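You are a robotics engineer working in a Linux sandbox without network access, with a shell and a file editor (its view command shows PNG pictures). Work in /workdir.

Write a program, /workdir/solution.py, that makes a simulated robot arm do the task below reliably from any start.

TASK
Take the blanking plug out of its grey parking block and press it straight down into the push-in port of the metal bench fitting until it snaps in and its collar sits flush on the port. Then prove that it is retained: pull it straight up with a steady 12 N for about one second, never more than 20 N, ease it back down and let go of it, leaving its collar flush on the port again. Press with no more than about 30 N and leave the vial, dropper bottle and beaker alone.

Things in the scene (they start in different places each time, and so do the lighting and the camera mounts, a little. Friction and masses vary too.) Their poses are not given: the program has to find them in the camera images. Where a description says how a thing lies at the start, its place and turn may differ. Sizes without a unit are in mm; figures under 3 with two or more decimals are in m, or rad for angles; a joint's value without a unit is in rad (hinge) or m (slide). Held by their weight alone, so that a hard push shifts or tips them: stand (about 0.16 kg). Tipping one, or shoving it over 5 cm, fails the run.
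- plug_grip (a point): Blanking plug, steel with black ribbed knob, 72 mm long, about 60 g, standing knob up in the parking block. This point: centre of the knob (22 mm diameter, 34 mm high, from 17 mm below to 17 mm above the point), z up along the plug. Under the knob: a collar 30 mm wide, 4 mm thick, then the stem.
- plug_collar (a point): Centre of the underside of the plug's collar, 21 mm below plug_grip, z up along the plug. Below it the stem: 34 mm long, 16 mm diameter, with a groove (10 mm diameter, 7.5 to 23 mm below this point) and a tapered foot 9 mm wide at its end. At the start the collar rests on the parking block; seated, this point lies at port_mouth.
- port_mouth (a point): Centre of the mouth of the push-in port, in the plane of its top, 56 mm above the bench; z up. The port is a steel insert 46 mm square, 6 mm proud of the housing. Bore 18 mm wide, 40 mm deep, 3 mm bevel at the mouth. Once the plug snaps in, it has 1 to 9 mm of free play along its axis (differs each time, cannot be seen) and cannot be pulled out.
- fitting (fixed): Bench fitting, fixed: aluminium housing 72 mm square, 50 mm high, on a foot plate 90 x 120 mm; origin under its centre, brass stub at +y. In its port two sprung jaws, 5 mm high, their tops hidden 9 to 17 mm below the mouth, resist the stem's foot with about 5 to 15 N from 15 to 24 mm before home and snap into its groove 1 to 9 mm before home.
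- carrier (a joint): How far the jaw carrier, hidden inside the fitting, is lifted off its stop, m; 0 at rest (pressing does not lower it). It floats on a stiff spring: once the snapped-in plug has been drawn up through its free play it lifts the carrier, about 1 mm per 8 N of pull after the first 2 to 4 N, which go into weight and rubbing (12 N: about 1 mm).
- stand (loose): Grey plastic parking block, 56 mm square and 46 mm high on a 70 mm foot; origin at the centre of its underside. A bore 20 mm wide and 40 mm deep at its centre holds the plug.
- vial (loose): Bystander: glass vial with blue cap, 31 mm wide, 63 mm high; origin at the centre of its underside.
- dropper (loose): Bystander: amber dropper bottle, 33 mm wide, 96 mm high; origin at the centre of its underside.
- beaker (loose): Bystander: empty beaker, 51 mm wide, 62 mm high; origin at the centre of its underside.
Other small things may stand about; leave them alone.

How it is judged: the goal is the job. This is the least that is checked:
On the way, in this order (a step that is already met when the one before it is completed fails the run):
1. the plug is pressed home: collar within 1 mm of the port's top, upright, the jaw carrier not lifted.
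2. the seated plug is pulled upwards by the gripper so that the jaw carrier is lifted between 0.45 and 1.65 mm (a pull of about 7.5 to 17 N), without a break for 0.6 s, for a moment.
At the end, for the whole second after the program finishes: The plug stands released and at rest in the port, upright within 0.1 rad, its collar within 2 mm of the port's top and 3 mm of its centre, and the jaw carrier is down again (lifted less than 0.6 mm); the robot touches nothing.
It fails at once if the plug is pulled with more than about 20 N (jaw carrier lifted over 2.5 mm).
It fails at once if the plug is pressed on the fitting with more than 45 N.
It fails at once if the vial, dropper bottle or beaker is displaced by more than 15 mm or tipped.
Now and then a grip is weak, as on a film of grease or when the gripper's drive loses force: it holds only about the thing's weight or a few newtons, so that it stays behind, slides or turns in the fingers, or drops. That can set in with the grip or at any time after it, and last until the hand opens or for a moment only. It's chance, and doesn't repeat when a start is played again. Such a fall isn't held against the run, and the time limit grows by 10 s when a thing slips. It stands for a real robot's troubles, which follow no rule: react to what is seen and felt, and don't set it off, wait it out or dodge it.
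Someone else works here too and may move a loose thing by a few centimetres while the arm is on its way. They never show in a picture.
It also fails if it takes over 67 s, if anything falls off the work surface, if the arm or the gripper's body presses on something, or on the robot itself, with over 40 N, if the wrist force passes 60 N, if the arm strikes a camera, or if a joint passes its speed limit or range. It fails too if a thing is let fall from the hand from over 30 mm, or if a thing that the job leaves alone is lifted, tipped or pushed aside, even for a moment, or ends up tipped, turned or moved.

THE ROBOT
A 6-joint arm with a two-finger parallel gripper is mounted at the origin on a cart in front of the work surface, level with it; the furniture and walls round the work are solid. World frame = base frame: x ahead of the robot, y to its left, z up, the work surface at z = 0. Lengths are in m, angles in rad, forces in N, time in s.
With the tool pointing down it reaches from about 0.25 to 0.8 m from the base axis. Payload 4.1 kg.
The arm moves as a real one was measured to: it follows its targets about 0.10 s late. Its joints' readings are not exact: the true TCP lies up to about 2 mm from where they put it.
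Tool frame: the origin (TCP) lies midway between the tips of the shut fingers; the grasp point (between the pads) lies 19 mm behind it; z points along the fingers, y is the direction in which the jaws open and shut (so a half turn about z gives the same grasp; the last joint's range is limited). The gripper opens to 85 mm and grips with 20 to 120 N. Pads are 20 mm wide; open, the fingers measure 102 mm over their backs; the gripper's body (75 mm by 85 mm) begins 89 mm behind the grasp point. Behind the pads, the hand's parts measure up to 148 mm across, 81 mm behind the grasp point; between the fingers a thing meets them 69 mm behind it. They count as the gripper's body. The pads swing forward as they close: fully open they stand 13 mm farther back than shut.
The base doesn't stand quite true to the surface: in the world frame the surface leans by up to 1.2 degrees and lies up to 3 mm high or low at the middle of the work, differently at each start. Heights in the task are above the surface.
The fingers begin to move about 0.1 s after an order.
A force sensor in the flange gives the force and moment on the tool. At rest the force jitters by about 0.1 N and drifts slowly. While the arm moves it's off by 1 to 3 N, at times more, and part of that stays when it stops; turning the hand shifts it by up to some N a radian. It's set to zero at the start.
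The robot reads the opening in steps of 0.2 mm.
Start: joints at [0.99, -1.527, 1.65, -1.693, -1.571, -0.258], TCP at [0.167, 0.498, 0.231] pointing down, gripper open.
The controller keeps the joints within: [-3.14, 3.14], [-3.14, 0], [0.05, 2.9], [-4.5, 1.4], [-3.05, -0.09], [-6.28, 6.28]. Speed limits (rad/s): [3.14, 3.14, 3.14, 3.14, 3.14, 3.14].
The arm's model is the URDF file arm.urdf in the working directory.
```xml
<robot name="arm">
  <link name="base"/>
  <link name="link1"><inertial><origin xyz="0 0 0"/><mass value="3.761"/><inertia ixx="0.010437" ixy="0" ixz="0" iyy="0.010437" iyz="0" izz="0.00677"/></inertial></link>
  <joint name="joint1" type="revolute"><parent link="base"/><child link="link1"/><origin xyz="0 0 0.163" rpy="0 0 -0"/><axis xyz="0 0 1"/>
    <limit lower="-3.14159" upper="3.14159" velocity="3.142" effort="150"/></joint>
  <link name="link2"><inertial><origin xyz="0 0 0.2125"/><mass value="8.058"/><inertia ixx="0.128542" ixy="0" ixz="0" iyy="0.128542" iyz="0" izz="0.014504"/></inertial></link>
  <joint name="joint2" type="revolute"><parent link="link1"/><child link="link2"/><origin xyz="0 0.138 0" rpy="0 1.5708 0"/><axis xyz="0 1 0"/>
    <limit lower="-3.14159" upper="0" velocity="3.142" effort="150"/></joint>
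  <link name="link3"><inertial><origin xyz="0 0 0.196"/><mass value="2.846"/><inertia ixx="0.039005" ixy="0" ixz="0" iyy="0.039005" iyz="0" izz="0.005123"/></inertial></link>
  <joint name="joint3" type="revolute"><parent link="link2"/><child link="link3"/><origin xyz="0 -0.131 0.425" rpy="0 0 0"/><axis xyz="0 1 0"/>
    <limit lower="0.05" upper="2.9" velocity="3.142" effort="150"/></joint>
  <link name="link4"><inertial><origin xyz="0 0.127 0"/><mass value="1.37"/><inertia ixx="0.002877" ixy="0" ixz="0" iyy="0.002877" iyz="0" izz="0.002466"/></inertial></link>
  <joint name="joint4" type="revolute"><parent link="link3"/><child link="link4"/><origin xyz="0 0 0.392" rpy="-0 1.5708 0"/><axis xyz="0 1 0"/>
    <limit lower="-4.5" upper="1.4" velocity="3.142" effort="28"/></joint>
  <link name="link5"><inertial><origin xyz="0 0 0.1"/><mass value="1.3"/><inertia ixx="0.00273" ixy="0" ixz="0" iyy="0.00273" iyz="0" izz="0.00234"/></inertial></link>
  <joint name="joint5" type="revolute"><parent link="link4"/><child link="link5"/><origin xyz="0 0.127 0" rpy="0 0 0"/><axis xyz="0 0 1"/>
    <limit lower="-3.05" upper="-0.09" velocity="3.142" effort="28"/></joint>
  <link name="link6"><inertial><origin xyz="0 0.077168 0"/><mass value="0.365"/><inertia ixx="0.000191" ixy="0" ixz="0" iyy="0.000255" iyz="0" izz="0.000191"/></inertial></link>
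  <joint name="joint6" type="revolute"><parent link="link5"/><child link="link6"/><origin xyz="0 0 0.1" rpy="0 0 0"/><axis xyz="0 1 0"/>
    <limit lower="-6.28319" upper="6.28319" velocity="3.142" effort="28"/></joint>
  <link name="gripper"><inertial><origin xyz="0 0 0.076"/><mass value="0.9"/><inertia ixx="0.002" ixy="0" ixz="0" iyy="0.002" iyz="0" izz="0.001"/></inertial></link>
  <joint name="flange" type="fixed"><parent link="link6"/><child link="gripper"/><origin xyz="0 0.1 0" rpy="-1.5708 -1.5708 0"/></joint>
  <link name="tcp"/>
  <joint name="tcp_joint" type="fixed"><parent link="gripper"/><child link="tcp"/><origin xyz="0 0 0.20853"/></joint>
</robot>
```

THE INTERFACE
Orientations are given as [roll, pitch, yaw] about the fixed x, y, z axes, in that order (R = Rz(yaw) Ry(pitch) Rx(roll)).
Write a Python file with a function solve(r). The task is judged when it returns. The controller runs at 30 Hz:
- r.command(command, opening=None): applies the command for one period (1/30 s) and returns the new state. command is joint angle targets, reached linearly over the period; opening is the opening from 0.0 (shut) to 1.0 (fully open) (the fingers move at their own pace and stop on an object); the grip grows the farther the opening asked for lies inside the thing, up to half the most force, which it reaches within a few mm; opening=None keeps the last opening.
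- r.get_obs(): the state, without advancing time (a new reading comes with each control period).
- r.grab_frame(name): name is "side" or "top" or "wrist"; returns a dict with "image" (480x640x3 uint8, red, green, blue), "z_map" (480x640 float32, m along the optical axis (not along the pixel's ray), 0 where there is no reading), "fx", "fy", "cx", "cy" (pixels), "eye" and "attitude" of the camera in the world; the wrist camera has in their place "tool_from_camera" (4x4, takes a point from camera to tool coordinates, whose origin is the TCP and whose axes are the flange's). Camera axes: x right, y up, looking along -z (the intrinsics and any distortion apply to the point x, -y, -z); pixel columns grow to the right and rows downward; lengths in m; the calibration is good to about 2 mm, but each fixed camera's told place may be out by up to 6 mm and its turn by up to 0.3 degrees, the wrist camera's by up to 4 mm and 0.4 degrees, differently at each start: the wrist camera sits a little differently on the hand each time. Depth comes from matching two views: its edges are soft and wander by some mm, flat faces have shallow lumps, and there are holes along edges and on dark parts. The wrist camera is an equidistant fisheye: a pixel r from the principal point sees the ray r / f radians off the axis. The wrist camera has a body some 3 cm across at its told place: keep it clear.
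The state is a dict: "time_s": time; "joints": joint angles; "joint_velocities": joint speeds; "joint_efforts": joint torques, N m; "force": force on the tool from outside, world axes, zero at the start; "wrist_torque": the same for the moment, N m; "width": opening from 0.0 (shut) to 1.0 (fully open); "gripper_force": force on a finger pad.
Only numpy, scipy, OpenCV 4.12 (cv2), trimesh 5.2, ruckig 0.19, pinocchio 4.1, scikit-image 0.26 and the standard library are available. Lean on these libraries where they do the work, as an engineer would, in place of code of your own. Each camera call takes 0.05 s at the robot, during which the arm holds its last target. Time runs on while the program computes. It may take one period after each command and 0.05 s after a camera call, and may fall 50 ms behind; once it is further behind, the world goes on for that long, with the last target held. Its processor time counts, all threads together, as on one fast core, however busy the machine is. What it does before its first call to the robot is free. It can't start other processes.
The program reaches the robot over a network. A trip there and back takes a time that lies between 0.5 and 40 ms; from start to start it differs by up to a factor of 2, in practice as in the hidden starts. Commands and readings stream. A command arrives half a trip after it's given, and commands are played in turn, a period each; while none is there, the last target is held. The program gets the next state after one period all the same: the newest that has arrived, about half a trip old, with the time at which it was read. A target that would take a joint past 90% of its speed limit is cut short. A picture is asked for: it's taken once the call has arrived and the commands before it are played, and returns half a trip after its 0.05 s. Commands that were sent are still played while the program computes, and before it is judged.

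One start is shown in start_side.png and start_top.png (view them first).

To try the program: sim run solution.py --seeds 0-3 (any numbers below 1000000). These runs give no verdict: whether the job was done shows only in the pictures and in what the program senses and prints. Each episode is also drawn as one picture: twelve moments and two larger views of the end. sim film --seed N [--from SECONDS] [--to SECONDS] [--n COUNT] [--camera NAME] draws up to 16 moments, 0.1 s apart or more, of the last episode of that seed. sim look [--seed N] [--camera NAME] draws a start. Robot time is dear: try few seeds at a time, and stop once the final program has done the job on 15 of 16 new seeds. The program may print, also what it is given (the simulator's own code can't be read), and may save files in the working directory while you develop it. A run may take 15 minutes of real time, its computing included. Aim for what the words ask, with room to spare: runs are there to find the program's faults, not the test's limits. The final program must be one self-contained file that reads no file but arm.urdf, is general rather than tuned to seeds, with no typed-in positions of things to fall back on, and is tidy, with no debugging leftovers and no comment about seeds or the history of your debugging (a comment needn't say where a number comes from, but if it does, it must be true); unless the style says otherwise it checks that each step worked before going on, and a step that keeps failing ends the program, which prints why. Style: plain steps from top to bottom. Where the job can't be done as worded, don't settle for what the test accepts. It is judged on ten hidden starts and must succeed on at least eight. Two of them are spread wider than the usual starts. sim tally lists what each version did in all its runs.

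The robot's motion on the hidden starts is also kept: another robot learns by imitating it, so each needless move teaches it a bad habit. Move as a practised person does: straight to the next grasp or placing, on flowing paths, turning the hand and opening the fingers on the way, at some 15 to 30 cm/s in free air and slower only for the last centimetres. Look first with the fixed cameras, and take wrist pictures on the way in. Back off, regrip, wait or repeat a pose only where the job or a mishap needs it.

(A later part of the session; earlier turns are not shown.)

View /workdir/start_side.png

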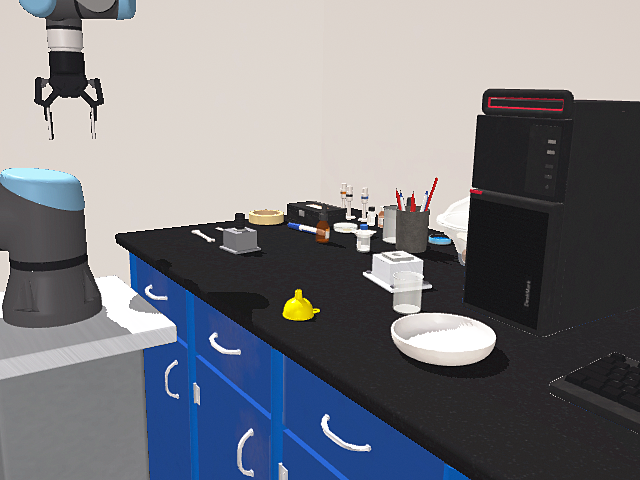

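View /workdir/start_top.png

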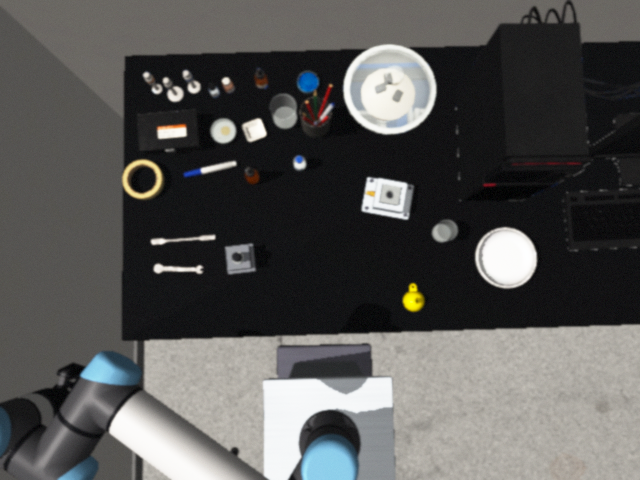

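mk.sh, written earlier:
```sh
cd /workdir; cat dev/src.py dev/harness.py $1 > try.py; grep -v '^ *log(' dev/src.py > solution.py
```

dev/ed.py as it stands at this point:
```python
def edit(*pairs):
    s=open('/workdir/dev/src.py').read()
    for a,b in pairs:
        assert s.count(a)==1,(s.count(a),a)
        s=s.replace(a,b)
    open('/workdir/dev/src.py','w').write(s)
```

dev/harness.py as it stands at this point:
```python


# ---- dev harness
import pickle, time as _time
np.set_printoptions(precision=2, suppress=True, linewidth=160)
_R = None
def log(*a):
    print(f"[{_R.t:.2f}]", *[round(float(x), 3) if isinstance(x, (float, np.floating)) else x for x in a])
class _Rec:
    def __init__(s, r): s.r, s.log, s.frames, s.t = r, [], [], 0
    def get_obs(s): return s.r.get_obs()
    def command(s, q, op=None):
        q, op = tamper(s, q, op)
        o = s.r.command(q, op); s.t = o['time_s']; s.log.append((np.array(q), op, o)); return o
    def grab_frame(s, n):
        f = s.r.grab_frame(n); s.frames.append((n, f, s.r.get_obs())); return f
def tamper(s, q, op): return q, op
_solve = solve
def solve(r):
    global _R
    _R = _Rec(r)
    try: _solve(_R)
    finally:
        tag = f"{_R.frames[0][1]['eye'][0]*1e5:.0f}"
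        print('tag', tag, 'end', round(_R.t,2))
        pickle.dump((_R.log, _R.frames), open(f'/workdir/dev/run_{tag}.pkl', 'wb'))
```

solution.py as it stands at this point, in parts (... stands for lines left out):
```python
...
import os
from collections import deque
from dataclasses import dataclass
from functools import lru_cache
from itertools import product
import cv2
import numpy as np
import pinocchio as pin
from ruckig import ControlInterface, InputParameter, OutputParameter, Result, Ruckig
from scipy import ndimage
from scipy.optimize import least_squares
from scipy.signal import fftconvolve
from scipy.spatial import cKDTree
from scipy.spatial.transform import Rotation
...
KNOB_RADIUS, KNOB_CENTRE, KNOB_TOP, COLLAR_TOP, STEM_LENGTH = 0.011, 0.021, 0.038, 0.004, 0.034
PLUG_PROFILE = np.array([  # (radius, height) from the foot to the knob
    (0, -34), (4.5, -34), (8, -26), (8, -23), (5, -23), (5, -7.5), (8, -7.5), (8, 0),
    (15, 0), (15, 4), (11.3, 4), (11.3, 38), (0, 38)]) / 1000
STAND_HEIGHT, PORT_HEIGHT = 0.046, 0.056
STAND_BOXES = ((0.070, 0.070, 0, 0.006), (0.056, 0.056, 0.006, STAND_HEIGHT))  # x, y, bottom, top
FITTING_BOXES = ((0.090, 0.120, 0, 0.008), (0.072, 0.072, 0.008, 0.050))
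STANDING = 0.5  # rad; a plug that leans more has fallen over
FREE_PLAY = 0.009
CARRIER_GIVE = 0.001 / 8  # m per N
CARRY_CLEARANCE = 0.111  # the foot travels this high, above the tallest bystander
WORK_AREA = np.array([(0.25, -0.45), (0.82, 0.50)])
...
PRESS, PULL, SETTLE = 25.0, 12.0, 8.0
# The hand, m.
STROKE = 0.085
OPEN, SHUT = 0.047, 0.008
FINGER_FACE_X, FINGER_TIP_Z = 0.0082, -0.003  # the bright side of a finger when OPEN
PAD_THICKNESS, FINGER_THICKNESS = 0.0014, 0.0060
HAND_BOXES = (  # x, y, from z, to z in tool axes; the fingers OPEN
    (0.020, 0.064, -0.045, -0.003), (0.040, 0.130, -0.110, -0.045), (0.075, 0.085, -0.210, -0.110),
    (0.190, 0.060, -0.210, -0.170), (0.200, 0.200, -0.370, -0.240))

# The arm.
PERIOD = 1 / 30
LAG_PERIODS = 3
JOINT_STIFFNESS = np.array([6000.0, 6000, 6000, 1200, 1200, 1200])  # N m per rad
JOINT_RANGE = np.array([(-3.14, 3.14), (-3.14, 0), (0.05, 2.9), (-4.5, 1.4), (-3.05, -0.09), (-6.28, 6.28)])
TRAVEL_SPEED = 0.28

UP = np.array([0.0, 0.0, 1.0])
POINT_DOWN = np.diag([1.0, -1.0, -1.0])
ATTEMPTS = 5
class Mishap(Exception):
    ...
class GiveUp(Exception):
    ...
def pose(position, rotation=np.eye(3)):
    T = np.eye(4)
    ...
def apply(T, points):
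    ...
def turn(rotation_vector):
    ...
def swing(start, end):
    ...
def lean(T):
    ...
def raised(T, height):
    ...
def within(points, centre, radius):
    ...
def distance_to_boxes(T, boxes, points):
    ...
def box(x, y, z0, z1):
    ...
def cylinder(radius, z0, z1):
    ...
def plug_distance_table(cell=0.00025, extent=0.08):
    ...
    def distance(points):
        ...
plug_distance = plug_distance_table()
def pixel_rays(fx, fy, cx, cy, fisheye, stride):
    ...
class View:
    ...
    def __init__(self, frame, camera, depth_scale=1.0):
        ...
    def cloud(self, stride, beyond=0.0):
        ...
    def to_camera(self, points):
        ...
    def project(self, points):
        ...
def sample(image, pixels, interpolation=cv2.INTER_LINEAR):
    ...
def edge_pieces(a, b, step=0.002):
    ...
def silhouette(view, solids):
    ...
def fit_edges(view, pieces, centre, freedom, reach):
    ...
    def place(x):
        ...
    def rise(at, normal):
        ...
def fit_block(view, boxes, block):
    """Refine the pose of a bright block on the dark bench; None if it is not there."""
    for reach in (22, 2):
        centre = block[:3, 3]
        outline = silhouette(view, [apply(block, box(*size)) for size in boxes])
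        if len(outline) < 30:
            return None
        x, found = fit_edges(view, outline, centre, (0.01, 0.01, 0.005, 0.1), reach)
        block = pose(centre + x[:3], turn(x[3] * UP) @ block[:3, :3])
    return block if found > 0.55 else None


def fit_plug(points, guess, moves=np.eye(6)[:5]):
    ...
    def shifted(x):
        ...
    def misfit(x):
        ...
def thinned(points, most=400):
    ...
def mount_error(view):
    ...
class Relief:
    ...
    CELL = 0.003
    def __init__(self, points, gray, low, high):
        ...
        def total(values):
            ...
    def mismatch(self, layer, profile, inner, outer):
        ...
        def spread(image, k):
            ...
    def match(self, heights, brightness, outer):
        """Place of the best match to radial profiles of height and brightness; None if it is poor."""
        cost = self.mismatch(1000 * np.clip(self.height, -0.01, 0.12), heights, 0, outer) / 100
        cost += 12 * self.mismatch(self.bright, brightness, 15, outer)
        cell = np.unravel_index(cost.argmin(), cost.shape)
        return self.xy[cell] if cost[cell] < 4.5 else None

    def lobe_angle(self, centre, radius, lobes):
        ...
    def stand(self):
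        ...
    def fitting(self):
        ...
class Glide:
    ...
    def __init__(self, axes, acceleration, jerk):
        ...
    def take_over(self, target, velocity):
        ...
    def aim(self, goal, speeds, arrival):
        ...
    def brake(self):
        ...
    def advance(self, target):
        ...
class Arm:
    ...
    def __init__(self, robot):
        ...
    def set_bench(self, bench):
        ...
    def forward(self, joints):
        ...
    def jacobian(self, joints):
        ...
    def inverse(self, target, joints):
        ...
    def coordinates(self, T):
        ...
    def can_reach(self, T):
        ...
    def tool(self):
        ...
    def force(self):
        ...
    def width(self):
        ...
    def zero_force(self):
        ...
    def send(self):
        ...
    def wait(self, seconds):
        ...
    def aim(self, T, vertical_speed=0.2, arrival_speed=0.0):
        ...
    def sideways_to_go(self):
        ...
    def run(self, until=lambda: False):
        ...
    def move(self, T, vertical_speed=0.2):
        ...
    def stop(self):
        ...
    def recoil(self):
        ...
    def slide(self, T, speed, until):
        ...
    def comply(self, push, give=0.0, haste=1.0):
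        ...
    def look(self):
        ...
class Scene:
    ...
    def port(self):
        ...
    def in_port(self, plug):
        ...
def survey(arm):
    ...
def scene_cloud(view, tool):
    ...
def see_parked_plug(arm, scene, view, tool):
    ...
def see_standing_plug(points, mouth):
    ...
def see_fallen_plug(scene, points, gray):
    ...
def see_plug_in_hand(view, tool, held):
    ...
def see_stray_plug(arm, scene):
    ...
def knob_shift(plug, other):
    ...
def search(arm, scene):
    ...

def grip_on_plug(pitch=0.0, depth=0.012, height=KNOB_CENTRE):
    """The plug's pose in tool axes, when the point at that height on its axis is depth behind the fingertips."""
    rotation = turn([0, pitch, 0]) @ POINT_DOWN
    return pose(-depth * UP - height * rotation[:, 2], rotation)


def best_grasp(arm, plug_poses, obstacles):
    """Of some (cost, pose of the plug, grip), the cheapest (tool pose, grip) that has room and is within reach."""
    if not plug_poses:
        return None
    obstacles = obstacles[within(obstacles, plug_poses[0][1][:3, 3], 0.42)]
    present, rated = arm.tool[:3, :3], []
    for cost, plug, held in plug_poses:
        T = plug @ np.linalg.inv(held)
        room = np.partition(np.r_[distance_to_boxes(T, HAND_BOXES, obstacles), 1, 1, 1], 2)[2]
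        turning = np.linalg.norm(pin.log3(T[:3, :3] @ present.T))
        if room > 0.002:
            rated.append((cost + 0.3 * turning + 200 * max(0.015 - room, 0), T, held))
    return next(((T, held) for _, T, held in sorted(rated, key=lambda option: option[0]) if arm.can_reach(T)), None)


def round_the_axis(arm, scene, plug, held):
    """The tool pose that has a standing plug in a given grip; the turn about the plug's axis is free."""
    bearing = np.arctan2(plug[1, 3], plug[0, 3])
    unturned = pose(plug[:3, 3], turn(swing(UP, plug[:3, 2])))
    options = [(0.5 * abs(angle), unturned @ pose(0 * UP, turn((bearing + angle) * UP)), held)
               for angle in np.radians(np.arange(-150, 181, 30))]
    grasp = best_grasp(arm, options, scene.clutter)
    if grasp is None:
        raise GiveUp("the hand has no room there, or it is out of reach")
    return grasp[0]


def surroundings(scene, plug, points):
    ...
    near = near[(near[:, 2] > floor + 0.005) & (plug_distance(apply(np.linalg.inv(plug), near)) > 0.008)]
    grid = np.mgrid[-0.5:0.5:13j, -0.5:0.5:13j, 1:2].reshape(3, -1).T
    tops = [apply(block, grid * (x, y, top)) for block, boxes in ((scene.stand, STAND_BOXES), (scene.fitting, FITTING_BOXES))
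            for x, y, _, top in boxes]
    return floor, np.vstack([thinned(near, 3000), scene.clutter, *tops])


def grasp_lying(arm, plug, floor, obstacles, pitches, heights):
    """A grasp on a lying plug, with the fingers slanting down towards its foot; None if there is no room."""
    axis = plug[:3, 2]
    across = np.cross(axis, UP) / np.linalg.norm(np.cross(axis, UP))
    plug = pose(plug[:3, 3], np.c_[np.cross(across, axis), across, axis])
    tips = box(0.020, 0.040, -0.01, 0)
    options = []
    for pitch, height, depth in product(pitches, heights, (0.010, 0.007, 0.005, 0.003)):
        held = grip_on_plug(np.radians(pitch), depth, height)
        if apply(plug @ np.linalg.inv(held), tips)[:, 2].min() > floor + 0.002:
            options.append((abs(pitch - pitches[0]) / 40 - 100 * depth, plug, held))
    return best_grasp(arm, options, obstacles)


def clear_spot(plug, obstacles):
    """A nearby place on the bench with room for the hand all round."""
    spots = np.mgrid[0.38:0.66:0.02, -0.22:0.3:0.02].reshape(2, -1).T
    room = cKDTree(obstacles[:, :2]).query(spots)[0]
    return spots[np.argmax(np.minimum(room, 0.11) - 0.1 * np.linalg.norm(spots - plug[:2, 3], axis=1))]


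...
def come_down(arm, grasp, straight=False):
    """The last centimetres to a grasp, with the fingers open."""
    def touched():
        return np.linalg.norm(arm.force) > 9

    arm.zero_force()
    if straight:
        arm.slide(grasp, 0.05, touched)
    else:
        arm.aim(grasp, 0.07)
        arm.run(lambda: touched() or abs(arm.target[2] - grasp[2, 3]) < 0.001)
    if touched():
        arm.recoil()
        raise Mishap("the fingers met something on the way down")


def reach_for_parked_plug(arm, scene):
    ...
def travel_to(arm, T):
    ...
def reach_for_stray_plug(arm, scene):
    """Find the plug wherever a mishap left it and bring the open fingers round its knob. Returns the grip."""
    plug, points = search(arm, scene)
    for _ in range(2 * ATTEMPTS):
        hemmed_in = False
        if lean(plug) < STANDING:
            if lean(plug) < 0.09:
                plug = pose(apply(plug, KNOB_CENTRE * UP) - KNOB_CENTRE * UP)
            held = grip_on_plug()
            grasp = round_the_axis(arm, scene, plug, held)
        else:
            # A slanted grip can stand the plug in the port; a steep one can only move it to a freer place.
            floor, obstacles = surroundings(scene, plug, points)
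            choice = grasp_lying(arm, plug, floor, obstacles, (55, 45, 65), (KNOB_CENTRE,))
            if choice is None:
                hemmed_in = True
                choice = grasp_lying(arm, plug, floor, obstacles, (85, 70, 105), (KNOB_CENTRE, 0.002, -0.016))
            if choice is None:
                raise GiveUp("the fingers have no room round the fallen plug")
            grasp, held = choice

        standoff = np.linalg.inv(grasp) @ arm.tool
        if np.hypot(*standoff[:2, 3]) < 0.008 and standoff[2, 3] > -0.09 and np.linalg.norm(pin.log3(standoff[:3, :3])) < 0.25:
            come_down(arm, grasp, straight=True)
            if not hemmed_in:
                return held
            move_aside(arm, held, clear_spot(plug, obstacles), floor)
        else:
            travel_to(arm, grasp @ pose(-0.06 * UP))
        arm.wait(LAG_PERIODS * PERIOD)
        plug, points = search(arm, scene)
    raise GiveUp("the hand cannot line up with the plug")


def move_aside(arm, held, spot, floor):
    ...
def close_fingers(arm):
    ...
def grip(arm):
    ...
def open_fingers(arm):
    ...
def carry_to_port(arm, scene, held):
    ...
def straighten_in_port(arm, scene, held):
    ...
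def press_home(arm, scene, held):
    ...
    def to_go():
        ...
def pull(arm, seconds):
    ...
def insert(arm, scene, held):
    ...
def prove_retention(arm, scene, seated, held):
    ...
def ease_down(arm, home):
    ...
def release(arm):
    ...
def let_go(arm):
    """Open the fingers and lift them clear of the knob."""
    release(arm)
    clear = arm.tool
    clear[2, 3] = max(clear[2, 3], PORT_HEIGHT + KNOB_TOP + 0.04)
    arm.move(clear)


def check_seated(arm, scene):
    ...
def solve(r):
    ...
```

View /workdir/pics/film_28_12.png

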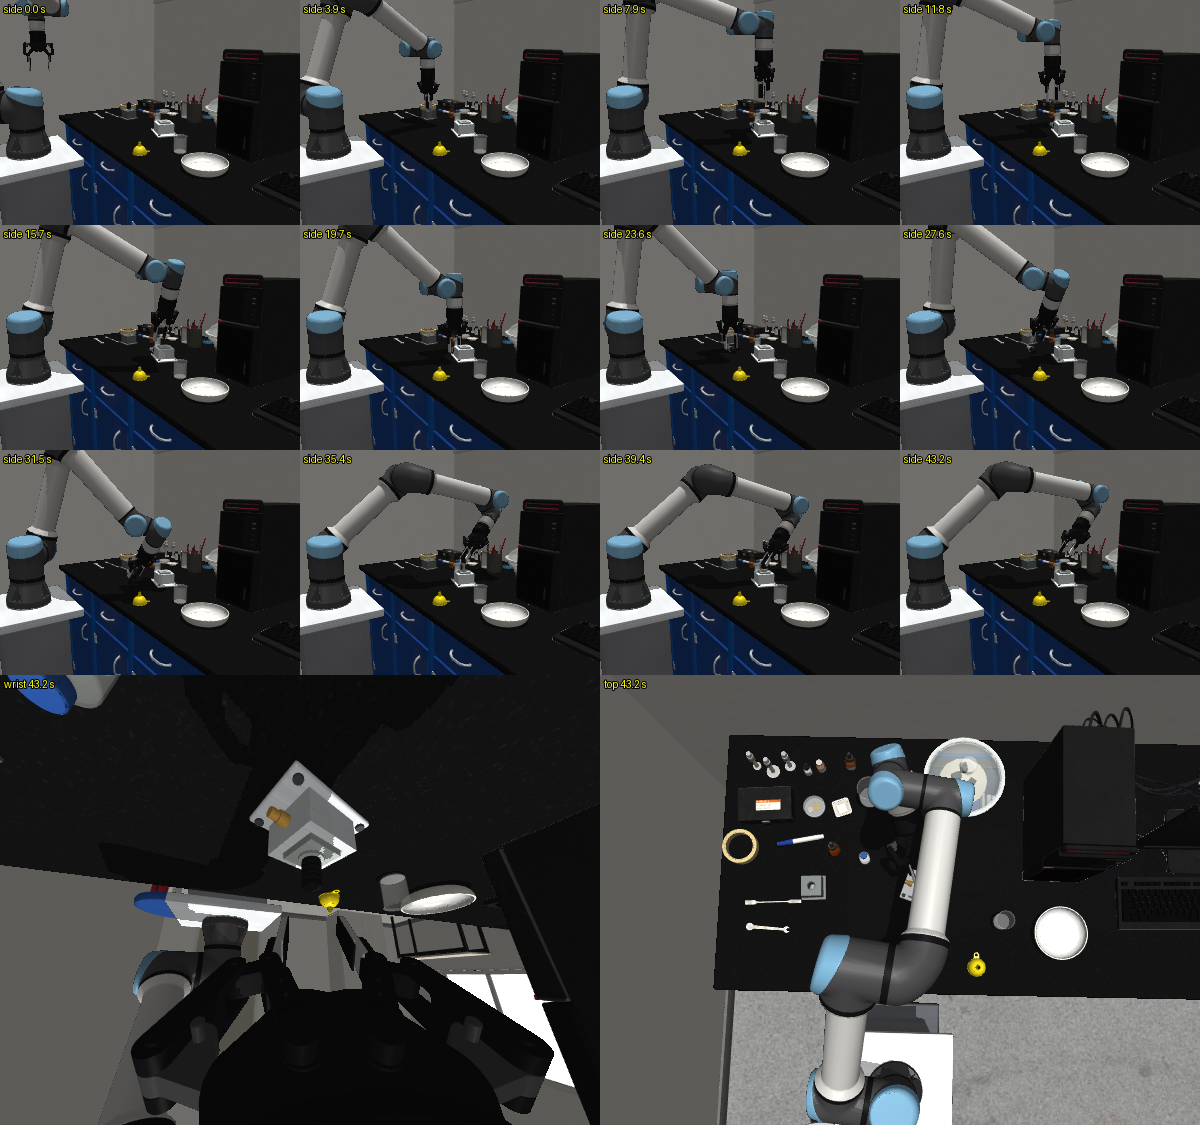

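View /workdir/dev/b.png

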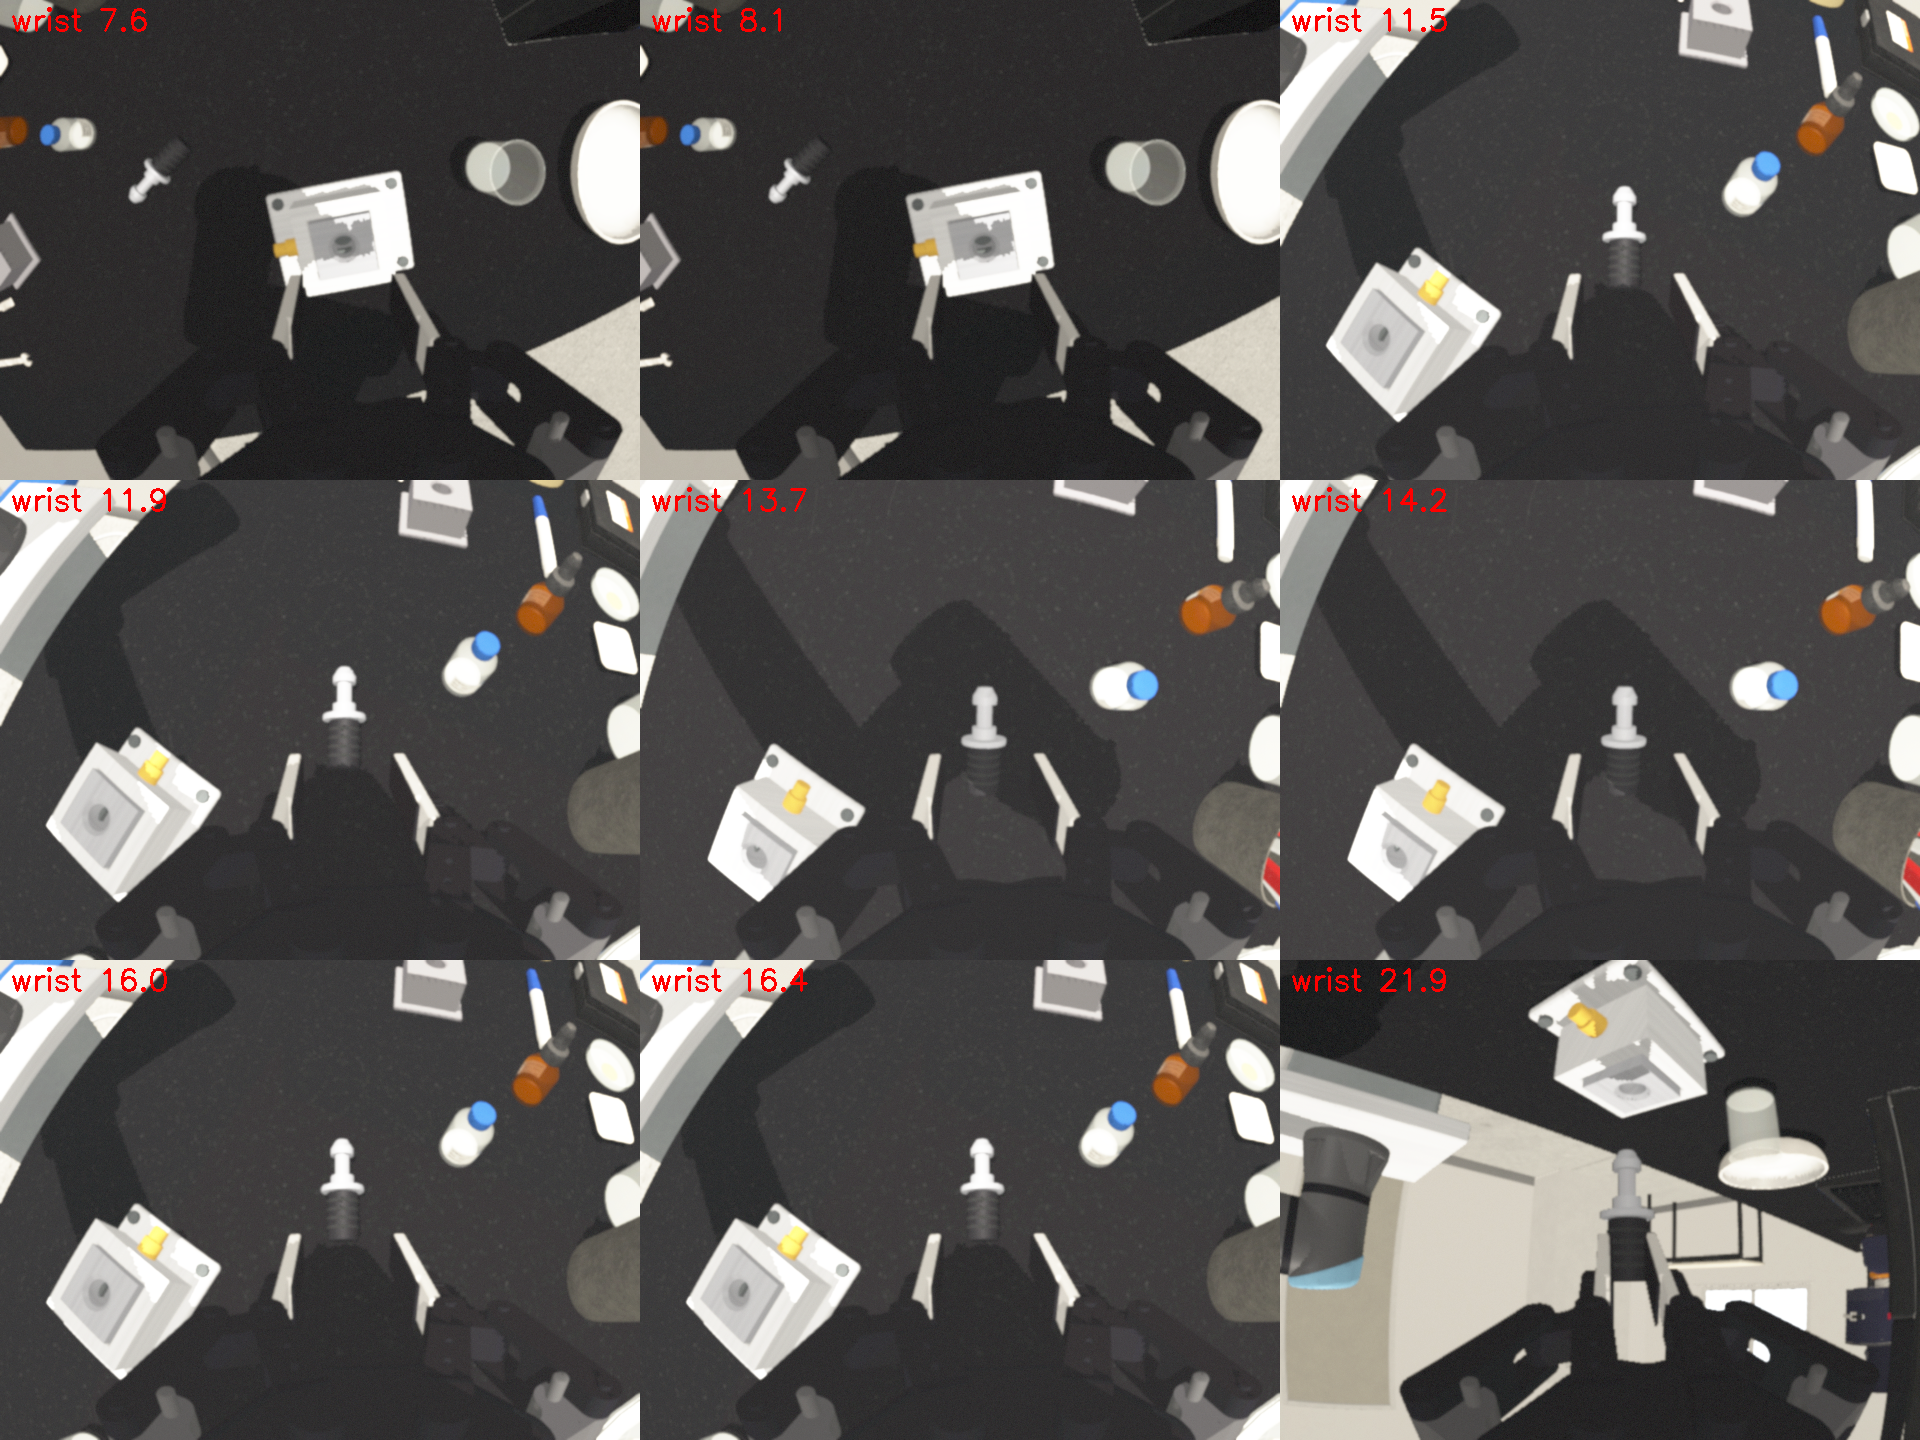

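```bash
cd /workdir; cat > dev/e5.py <<'E'
from ed import edit
s=open('/workdir/dev/src.py').read()
def between(a,b):
    return s[s.index(a):s.index(b)] if b else s[s.index(a):]
edit(
("(0.200, 0.200, -0.370, -0.240)","(0.160, 0.160, -0.370, -0.240)"),
("def best_grasp(arm, plug_poses, obstacles):","def best_grasp(arm, plug_poses, obstacles, margin=0.015):"),
("200 * max(0.015 - room, 0)","3 * max(1 - room / margin, 0)"),
("    grasp = best_grasp(arm, options, scene.clutter)","    slanted = held[2, 2] > -0.9\n    grasp = best_grasp(arm, options, scene.clutter, 0.05 if slanted else 0.015)"),
(between("def grasp_lying","def clear_spot"),'''def grasp_lying(arm, plug, floor, obstacles, preferred=None):
    """A grasp on a lying plug as (tool pose, grip, style), where style is a pitch and a height on its axis.

    A slanted grip on the knob can stand the plug in the port; a steep one can only move it to a freer place.
    """
    axis = plug[:3, 2]
    across = np.cross(axis, UP) / np.linalg.norm(np.cross(axis, UP))
    plug = pose(plug[:3, 3], np.c_[np.cross(across, axis), across, axis])
    tips = box(0.020, 0.040, -0.01, 0)
    for style in ([preferred] if preferred else []) + SLANTED_GRIPS + STEEP_GRIPS:
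        grips = [grip_on_plug(np.radians(style[0]), depth, style[1]) for depth in np.linspace(0.010, 0.001, 7)]
        options = [(100 * apply(held, style[1] * UP)[2], plug, held) for held in grips
                   if apply(plug @ np.linalg.inv(held), tips)[:, 2].min() > floor + 0.002]
        grasp = best_grasp(arm, options, obstacles)
        if grasp is not None:
            return *grasp, style
    raise GiveUp("the fingers have no room round the fallen plug")


'''),
("\n# The arm.\n",'''SLANTED_GRIPS = [(60, KNOB_CENTRE), (50, KNOB_CENTRE), (68, KNOB_CENTRE)]  # degrees off the plug's axis, height on it
STEEP_GRIPS = list(product((85, 105), (KNOB_CENTRE, 0.002, -0.016)))

# The arm.
'''),
(between("    for _ in range(2 * ATTEMPTS):","        standoff = "),'''    style = None
    for _ in range(2 * ATTEMPTS):
        log("found", plug[:3, 3] * 1e3, plug[:3, 2])
        if lean(plug) < STANDING:
            if lean(plug) < 0.09 or plug[2, 3] < scene.port[2, 3] + FREE_PLAY:
                plug = pose(apply(plug, KNOB_CENTRE * UP) - KNOB_CENTRE * UP)
            held, style = grip_on_plug(), None
            grasp = round_the_axis(arm, scene, plug, held)
        else:
            floor, obstacles = surroundings(scene, plug, points)
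            grasp, held, style = grasp_lying(arm, plug, floor, obstacles, style)
            log("grasp", style, held[:3, 3] * 1e3, floor)

'''),
('''            if not hemmed_in:
                return held
            move_aside(arm, held, clear_spot(plug, obstacles), floor)
''','''            if style not in STEEP_GRIPS:
                return held
            move_aside(arm, held, clear_spot(plug, obstacles), floor)
            style = None
'''),
('''    clear = arm.tool
    clear[2, 3] = max(clear[2, 3], PORT_HEIGHT + KNOB_TOP + 0.04)
    arm.move(clear)
''','''    height = PORT_HEIGHT + KNOB_TOP + 0.04
    if arm.target[2] < height:
        clear = arm.tool @ pose(-0.06 * UP)
        arm.move(raised(clear, height - clear[2, 3]))
'''),
('''        cell = np.unravel_index(cost.argmin(), cost.shape)
''','''        cell = np.unravel_index(cost.argmin(), cost.shape)
        log("match", cost[cell], cost[np.linalg.norm(self.xy - self.xy[cell], axis=2) > 0.04].min())
'''),
('''    return block if found''','''    log("block", found)
    return block if found'''),
)
E
(cd dev; python3 e5.py)
cat > dev/faults.py <<'E'
_s = dict(n=0, was=False, t=None, mode=None)
def _mode():
    if _s['mode'] is None:
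        _s['mode'] = MODES.get(f"{_R.frames[0][1]['eye'][0]*1e5:.0f}"); print('MODE', _s['mode'])
    return _s['mode']
MODES = {'37234':'behind','39437':'pullslip','35299':'moved','34552':'enddrop'}
def tamper(s, q, op):
    o = s.log[-1][2] if s.log else None
    m = _mode()
    if o is None or _s['n']: return q, op
    if _s['t'] is None:
        if m == 'behind' and o['gripper_force'] > 30 and np.abs(o['joint_velocities']).max() > .03: _s['t'] = s.t
        if m == 'pullslip' and o['force'][2] < -9: _s['t'] = s.t
        if m == 'enddrop' and len(s.frames) == 4 and s.t > s.frames[3][2]['time_s'] + .25: _s['t'] = s.t
    if _s['t'] is not None:
        if op > .5: _s['n'] = 1
        elif m == 'pullslip' or s.t < _s['t'] + .35: op = .31
    return q, op
_survey = survey
def survey(arm):
    sc = _survey(arm)
    if _mode() == 'moved': sc.stand[:2, 3] += (.04, -.025)
    return sc
E
sh dev/mk.sh dev/faults.py; sim run try.py --seeds 0-3
```

```text
seed 0: ran (24.15 s, 0.09 s of it while the program computed)
  peaks (forces smoothed over 0.04 s; joint_speed as a share of its limit): {'wrist_N': 21.21, 'joint_speed': 0.2}
  printed:
    [0.00] match 1.526 4.894
    [0.00] match 1.254 6.399
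    MODE behind
    [2.45] match 2.043 11.542
    [2.45] block 0.974
    [2.45] plug [603.71 188.92  49.88] shift [-1.79  1.42  3.88] mount [ 1.11 -1.39  0.58] 1.0 1.01 0.14
    [3.02] match 1.685 11.955
    [3.02] block 0.981
    [3.02] plug [602.83 187.66  50.03] shift [-0.88 -1.26  0.15] mount [ 1.11 -1.39  0.58] 1.0 1.01 0.104
    [4.15] grip 17.975 60.269 [-0.83  0.69  3.74]
    4.9 s: the plug slipped out of the fingers.
    [5.65] block 0.937
    [5.65] match 1.838 10.675
    [5.65] block 0.992
    [5.65] found [601.74 191.01  51.13] [0. 0. 1.]
    [7.08] match 1.655 12.543
    [7.08] block 0.993
    [7.08] found [602.31 188.06  50.07] [0. 0. 1.]
    [9.54] grip 17.975 60.273 [ 0.06 -0.21  4.13]
    [11.31] block 0.914
    [11.31] fitting [424.4  -11.08   4.06] [-0.8   1.63 -0.91]
    [11.31] inhand [ 0.68  0.   -0.41] 0.023 0.944 355
    [15.94] short -5.592 [-1.09  2.47 21.58]
    17.2 s: the fingers slid during the pull.
    [18.34] grip 17.975 59.86 [-0.08  0.17  7.05]
    [18.57] short 0.229 [-3.76  1.41 21.26]
    [20.38] pulled [  1.45  -1.09 -12.  ]
    [22.77] check -0.001 0.023 [-1.29 -0.65 -0.18]
    The plug is seated and held a pull of 12 N.
    tag 37234 end 22.77
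seed 1: ran (17.62 s, 0.08 s of it while the program computed)
  peaks (forces smoothed over 0.04 s; joint_speed as a share of its limit): {'wrist_N': 23.39, 'joint_speed': 0.18}
  printed:
    [0.00] match 1.255 4.564
    [0.00] match 1.167 6.413
    MODE pullslip
    [2.31] match 1.099 11.703
    [2.31] block 0.979
    [2.31] plug [576.16 199.68  45.57] shift [ 3.66 -5.82 -0.43] mount [0.58 2.39 0.44] 1.0 1.001 0.141
    [2.93] match 1.195 10.812
    [2.93] block 1.0
    [2.93] plug [576.6  199.59  44.12] shift [ 0.44 -0.08 -1.46] mount [0.58 2.39 0.44] 1.0 1.007 0.098
    [4.06] grip 18.189 60.393 [-0.18 -0.01  3.45]
    [5.86] block 0.916
    [5.86] fitting [532.8  -55.51  -0.65] [ 5.3  -9.01 -0.65]
    [5.86] inhand [-0.57  0.   -0.17] 0.008 0.956 204
    [9.22] short -0.39 [-4.94  1.5  23.16]
    10.6 s: the fingers slid during the pull.
    [11.86] grip 18.189 60.231 [-0.32  0.29  5.24]
    [12.12] short 0.101 [-5.15  1.6  24.05]
    [13.99] pulled [  1.61  -0.83 -11.78]
    [16.26] check 0.007 0.046 [-0.49  2.22 -0.72]
    The plug is seated and held a pull of 12 N.
    tag 39437 end 16.26
seed 2: ran (15.47 s, 0.42 s of it while the program computed)
  peaks (forces smoothed over 0.04 s; joint_speed as a share of its limit): {'wrist_N': 22.19, 'joint_speed': 0.19}
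  printed:
    [0.00] match 1.466 4.186
    [0.00] match 1.265 5.601
    MODE moved
    [2.70] match 1.413 14.434
    [2.70] block 0.961
    [2.70] plug [557.69 228.51  44.57] shift [-48.81  21.01  -1.43] mount [ 1.86 -0.83 -0.74] 0.917 1.003 0.14
    [3.42] match 1.416 14.68
    [3.42] block 1.0
    [3.42] plug [559.38 229.39  44.66] shift [1.69 0.88 0.09] mount [ 1.86 -0.83 -0.74] 0.917 1.001 0.092
    [4.66] grip 18.189 60.308 [0.33 0.93 4.14]
    [6.72] block 0.927
    [6.72] fitting [446.78 -84.07   1.  ] [-5.72 -4.57  1.  ]
    [6.72] inhand [-1.46  0.    0.21] 0.006 0.952 375
    [10.62] short -1.424 [-4.59  3.51 22.73]
    [12.16] pulled [  1.34  -1.11 -11.99]
    [14.06] check -0.051 0.013 [-1.   -0.06 -1.26]
    The plug is seated and held a pull of 12 N.
    tag 35299 end 14.06
seed 3: ran (19.18 s, 0.53 s of it while the program computed)
  peaks (forces smoothed over 0.04 s; joint_speed as a share of its limit): {'wrist_N': 28.45, 'joint_speed': 0.21}
  printed:
    [0.00] match 1.358 4.297
    [0.00] match 1.324 6.208
    MODE enddrop
    [3.12] match 1.523 14.123
    [3.12] block 0.973
    [3.12] plug [633.66 109.87  46.72] shift [-1.84  3.37  0.72] mount [-1.08 -0.37  1.08] 1.0 0.998 0.141
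    [3.76] match 1.525 13.561
    [3.76] block 0.964
    [3.76] plug [635.1  109.99  46.3 ] shift [ 1.45  0.12 -0.41] mount [-1.08 -0.37  1.08] 1.0 0.999 0.099
    [4.89] grip 17.975 60.429 [-0.15  0.53  3.66]
    [6.66] block 0.874
    [6.66] fitting [420.85 -37.83  -1.22] [ 1.35  5.67 -1.22]
    [6.66] inhand [-1.11  0.   -1.02] 0.007 0.94 364
    [9.12] short 19.267 [-3.41  1.13 24.55]
    9.1 s: the plug stopped 19 mm short of home.
    [10.22] block 0.909
    [10.22] found [419.24 -38.07  55.43] [-0.   -0.02  1.  ]
    [12.92] grip 17.975 59.874 [-0.7   0.58  6.9 ]
    [13.22] short 0.341 [-4.51  1.72 23.42]
    [14.95] pulled [  1.31  -0.85 -11.92]
    [17.82] check -0.442 0.041 [0.25 1.04 0.25]
    The plug is seated and held a pull of 12 N.
    tag 34552 end 17.82
seed 0 drawn, picture: /workdir/pics/film_32_0.png
seed 1 drawn, picture: /workdir/pics/film_32_1.png
seed 2 drawn, picture: /workdir/pics/film_32_2.png
seed 3 drawn, picture: /workdir/pics/film_32_3.png
4 run
```

```bash
cd /workdir; cat > dev/e6.py <<'E'
from ed import edit
edit(("arm.slide(grasp, 0.05, touched)","arm.slide(grasp, 0.07, touched)"),
('''    log("block", found)
''',''),('''        log("match", cost[cell], cost[np.linalg.norm(self.xy - self.xy[cell], axis=2) > 0.04].min())
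''','''        if cost.shape[0] > 100: log("match", cost[cell], cost[np.linalg.norm(self.xy - self.xy[cell], axis=2) > 0.04].min())
'''))
E
(cd dev; python3 e6.py); sed -i "s/grep -v '^ \*log('/grep -v ' log('/" dev/mk.sh; sed -i 's/0.5 + (s.frames\(.*\)\*1.3/0.7 + (s.frames\1*0.9/' dev/drop.py;  sh dev/mk.sh dev/drop.py; sim run try.py --seeds 20-23
```

```text
seed 20: ran (30.0 s, 1.59 s of it while the program computed)
  peaks (forces smoothed over 0.04 s; joint_speed as a share of its limit): {'wrist_N': 20.86, 'joint_speed': 0.4}
  printed:
    [0.00] match 1.551 4.012
    [0.00] match 1.52 6.664
    [2.48] plug [590.69 131.72  48.72] shift [0.19 4.22 2.72] mount [-0.98 -0.44  1.4 ] 1.0 0.997 0.142
    [3.08] plug [590.67 131.25  49.15] shift [-0.02 -0.47  0.43] mount [-0.98 -0.44  1.4 ] 1.0 0.998 0.102
    [4.20] grip 17.975 60.338 [-0.3   0.03  3.33]
    DROP at 5.4667 1.330283543603553
    [5.90] fitting [426.17 -56.63   0.48] [3.67 7.87 0.48]
    6.1 s: the plug slipped out of the fingers.
    [7.34] found [ 543.3  -119.02   15.49] [-0.94  0.33 -0.11]
    [7.34] grasp (60, 0.021) [18.19 -0.    6.5 ] 0.001
    [10.03] found [ 542.62 -120.61   14.68] [-0.93  0.36 -0.11]
    [10.03] grasp (60, 0.021) [18.19 -0.    6.5 ] 0.0
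    [12.15] grip 16.691 61.198 [-0.39 -0.51  1.9 ]
    12.6 s: the plug slipped out of the fingers.
    [14.18] found [ 535.42 -117.87   14.95] [-0.93  0.35 -0.11]
    [14.18] grasp (60, 0.021) [18.19 -0.    6.5 ] 0.001
    [15.92] found [ 535.37 -117.35   14.65] [-0.92  0.36 -0.11]
    [15.92] grasp (68, 0.021) [19.47 -0.    2.37] 0.0
    [18.01] grip 16.905 61.051 [0.79 0.03 1.99]
    [20.64] fitting [425.79 -58.8    2.18] [-0.38 -0.51  3.51]
    [20.64] inhand [ 0.06  0.   -0.81] 0.007 0.975 362
    [25.00] short 0.073 [ 0.8   3.03 21.51]
    [26.57] pulled [  0.96  -1.12 -11.82]
    [28.57] check -0.518 0.011 [ 0.2   0.77 -0.13]
    The plug is seated and held a pull of 12 N.
    tag 36170 end 28.57
seed 21: ran (24.6 s, 0.72 s of it while the program computed)
  peaks (forces smoothed over 0.04 s; joint_speed as a share of its limit): {'wrist_N': 21.4, 'joint_speed': 0.41}
  printed:
    [0.00] match 1.795 4.691
    [0.00] match 1.225 7.273
    [2.30] plug [568.41 201.68  49.36] shift [-7.09 -6.82  3.36] mount [-2.29 -0.52  0.13] 1.0 0.994 0.141
    [2.89] plug [568.17 201.71  48.91] shift [-0.24  0.03 -0.45] mount [-2.29 -0.52  0.13] 1.0 0.995 0.101
    [3.98] grip 17.975 60.403 [ 0.19 -0.63  4.08]
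    DROP at 5.45 1.518440950748074
    [5.65] fitting [459.11 -12.98   3.24] [-5.39 -8.48  3.24]
    [5.65] inhand [ -0.24   0.   -19.21] 0.032 0.935 321
    6.1 s: the plug slipped out of the fingers.
    [7.17] found [ 362.75 -187.33   19.36] [ 0.41  0.91 -0.1 ]
    [7.17] grasp (60, 0.021) [18.19 -0.    5.  ] 0.005
    [10.70] found [ 361.99 -185.01   17.92] [ 0.46  0.88 -0.12]
    [10.70] grasp (60, 0.021) [18.19 -0.    6.5 ] 0.003
    [12.75] grip 16.477 61.677 [-0.28  0.52  3.86]
    [15.28] fitting [458.23  -9.48   2.43] [-0.92  2.59 -1.07]
    [15.28] inhand [-0.64  0.    0.01] 0.002 0.958 313
    [19.24] short 0.244 [ 3.26 -2.6  21.86]
    [20.94] pulled [ -1.07   0.35 -12.  ]
    [23.18] check -0.826 0.036 [ 2.26 -1.31  0.52]
    The plug is seated and held a pull of 12 N.
    tag 39591 end 23.18
seed 22: ran (35.93 s, 1.59 s of it while the program computed)
  peaks (forces smoothed over 0.04 s; joint_speed as a share of its limit): {'wrist_N': 21.69, 'joint_speed': 0.47}
  printed:
    [0.00] match 1.451 4.293
    [0.00] match 1.357 5.926
    [2.12] plug [510.02 199.    44.9 ] shift [ 0.52 -0.5  -1.1 ] mount [ 0.21 -0.85 -1.96] 1.0 1.001 0.142
    [2.79] plug [508.93 199.51  46.12] shift [-1.09  0.51  1.22] mount [ 0.21 -0.85 -1.96] 1.0 0.995 0.097
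    [3.89] grip 17.975 60.105 [-0.51 -0.12  4.57]
    DROP at 5.0917 1.2652037682523658
    5.7 s: the plug slipped out of the fingers.
    [6.44] found [432.39  -4.97  14.76] [-0.09 -0.98  0.19]
    [6.44] grasp (85, 0.021) [20.92 -0.   -3.67] 0.001
    [9.54] found [434.64  -5.9   14.71] [-0.1  -0.98  0.18]
    [9.54] grasp (85, 0.002) [ 1.99 -0.   -0.83] 0.001
    [11.53] found [434.95  -6.1   14.67] [-0.09 -0.98  0.18]
    [11.53] grasp (85, 0.002) [ 1.99 -0.   -9.83] 0.001
    [18.59] found [399.29  94.5   15.62] [-0.11 -0.99 -0.12]
    [18.59] grasp (60, 0.021) [18.19 -0.    6.5 ] 0.001
    [21.32] found [399.1   93.55  14.3 ] [-0.09 -0.99 -0.13]
    [21.32] grasp (60, 0.021) [18.19 -0.    6.5 ] -0.0
    [23.37] grip 16.691 61.42 [-0.49 -0.25  5.35]
    [25.90] fitting [420.55 -90.27  -0.3 ] [-3.95  3.84  1.93]
    [25.90] inhand [-0.63  0.   -0.16] 0.001 0.947 283
    [29.80] short 0.297 [ 3.88 -1.26 21.61]
    [31.83] pulled [ -0.95   0.25 -12.13]
    [34.50] check -0.916 0.054 [ 2.3  -0.69 -0.14]
    The plug is seated and held a pull of 12 N.
    tag 38563 end 34.5
seed 23: ran (22.89 s, 0.64 s of it while the program computed)
  peaks (forces smoothed over 0.04 s; joint_speed as a share of its limit): {'wrist_N': 23.35, 'joint_speed': 0.44}
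  printed:
    [0.00] match 1.377 4.726
    [0.00] match 1.162 5.693
    [2.44] plug [613.92 210.53  50.67] shift [-3.58  2.03  4.67] mount [ 0.05 -0.57  2.78] 1.0 0.996 0.139
    [3.01] plug [614.   210.5   50.34] shift [ 0.08 -0.03 -0.33] mount [ 0.05 -0.57  2.78] 1.0 0.997 0.102
    [4.11] grip 17.975 60.409 [-0.52 -0.38  3.82]
    DROP at 5.0417 0.9921977015939483
    5.7 s: the plug slipped out of the fingers.
    [6.61] found [510.33  45.31  18.95] [-0.48 -0.87 -0.1 ]
    [6.61] grasp (68, 0.021) [19.47 -0.    2.37] 0.004
    [9.28] found [512.3  43.1  18.2] [-0.48 -0.87 -0.11]
    [9.28] grasp (68, 0.021) [19.47 -0.    2.37] 0.003
    [11.36] grip 16.691 61.12 [-0.47 -0.33  4.18]
    [14.49] fitting [447.97 -42.79   5.35] [-1.2   0.68  3.09]
    [14.49] inhand [-0.48  0.   -0.24] 0.003 0.97 331
    [17.99] short -0.567 [-5.49  5.14 22.75]
    [19.56] pulled [  1.21   0.05 -11.92]
    [21.52] check -1.252 0.017 [ 0.81  1.3  -1.05]
    The plug is seated and held a pull of 12 N.
    tag 34532 end 21.52
seed 20 drawn, picture: /workdir/pics/film_36_20.png
seed 21 drawn, picture: /workdir/pics/film_36_21.png
seed 22 drawn, picture: /workdir/pics/film_36_22.png
seed 23 drawn, picture: /workdir/pics/film_36_23.png
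4 run
```

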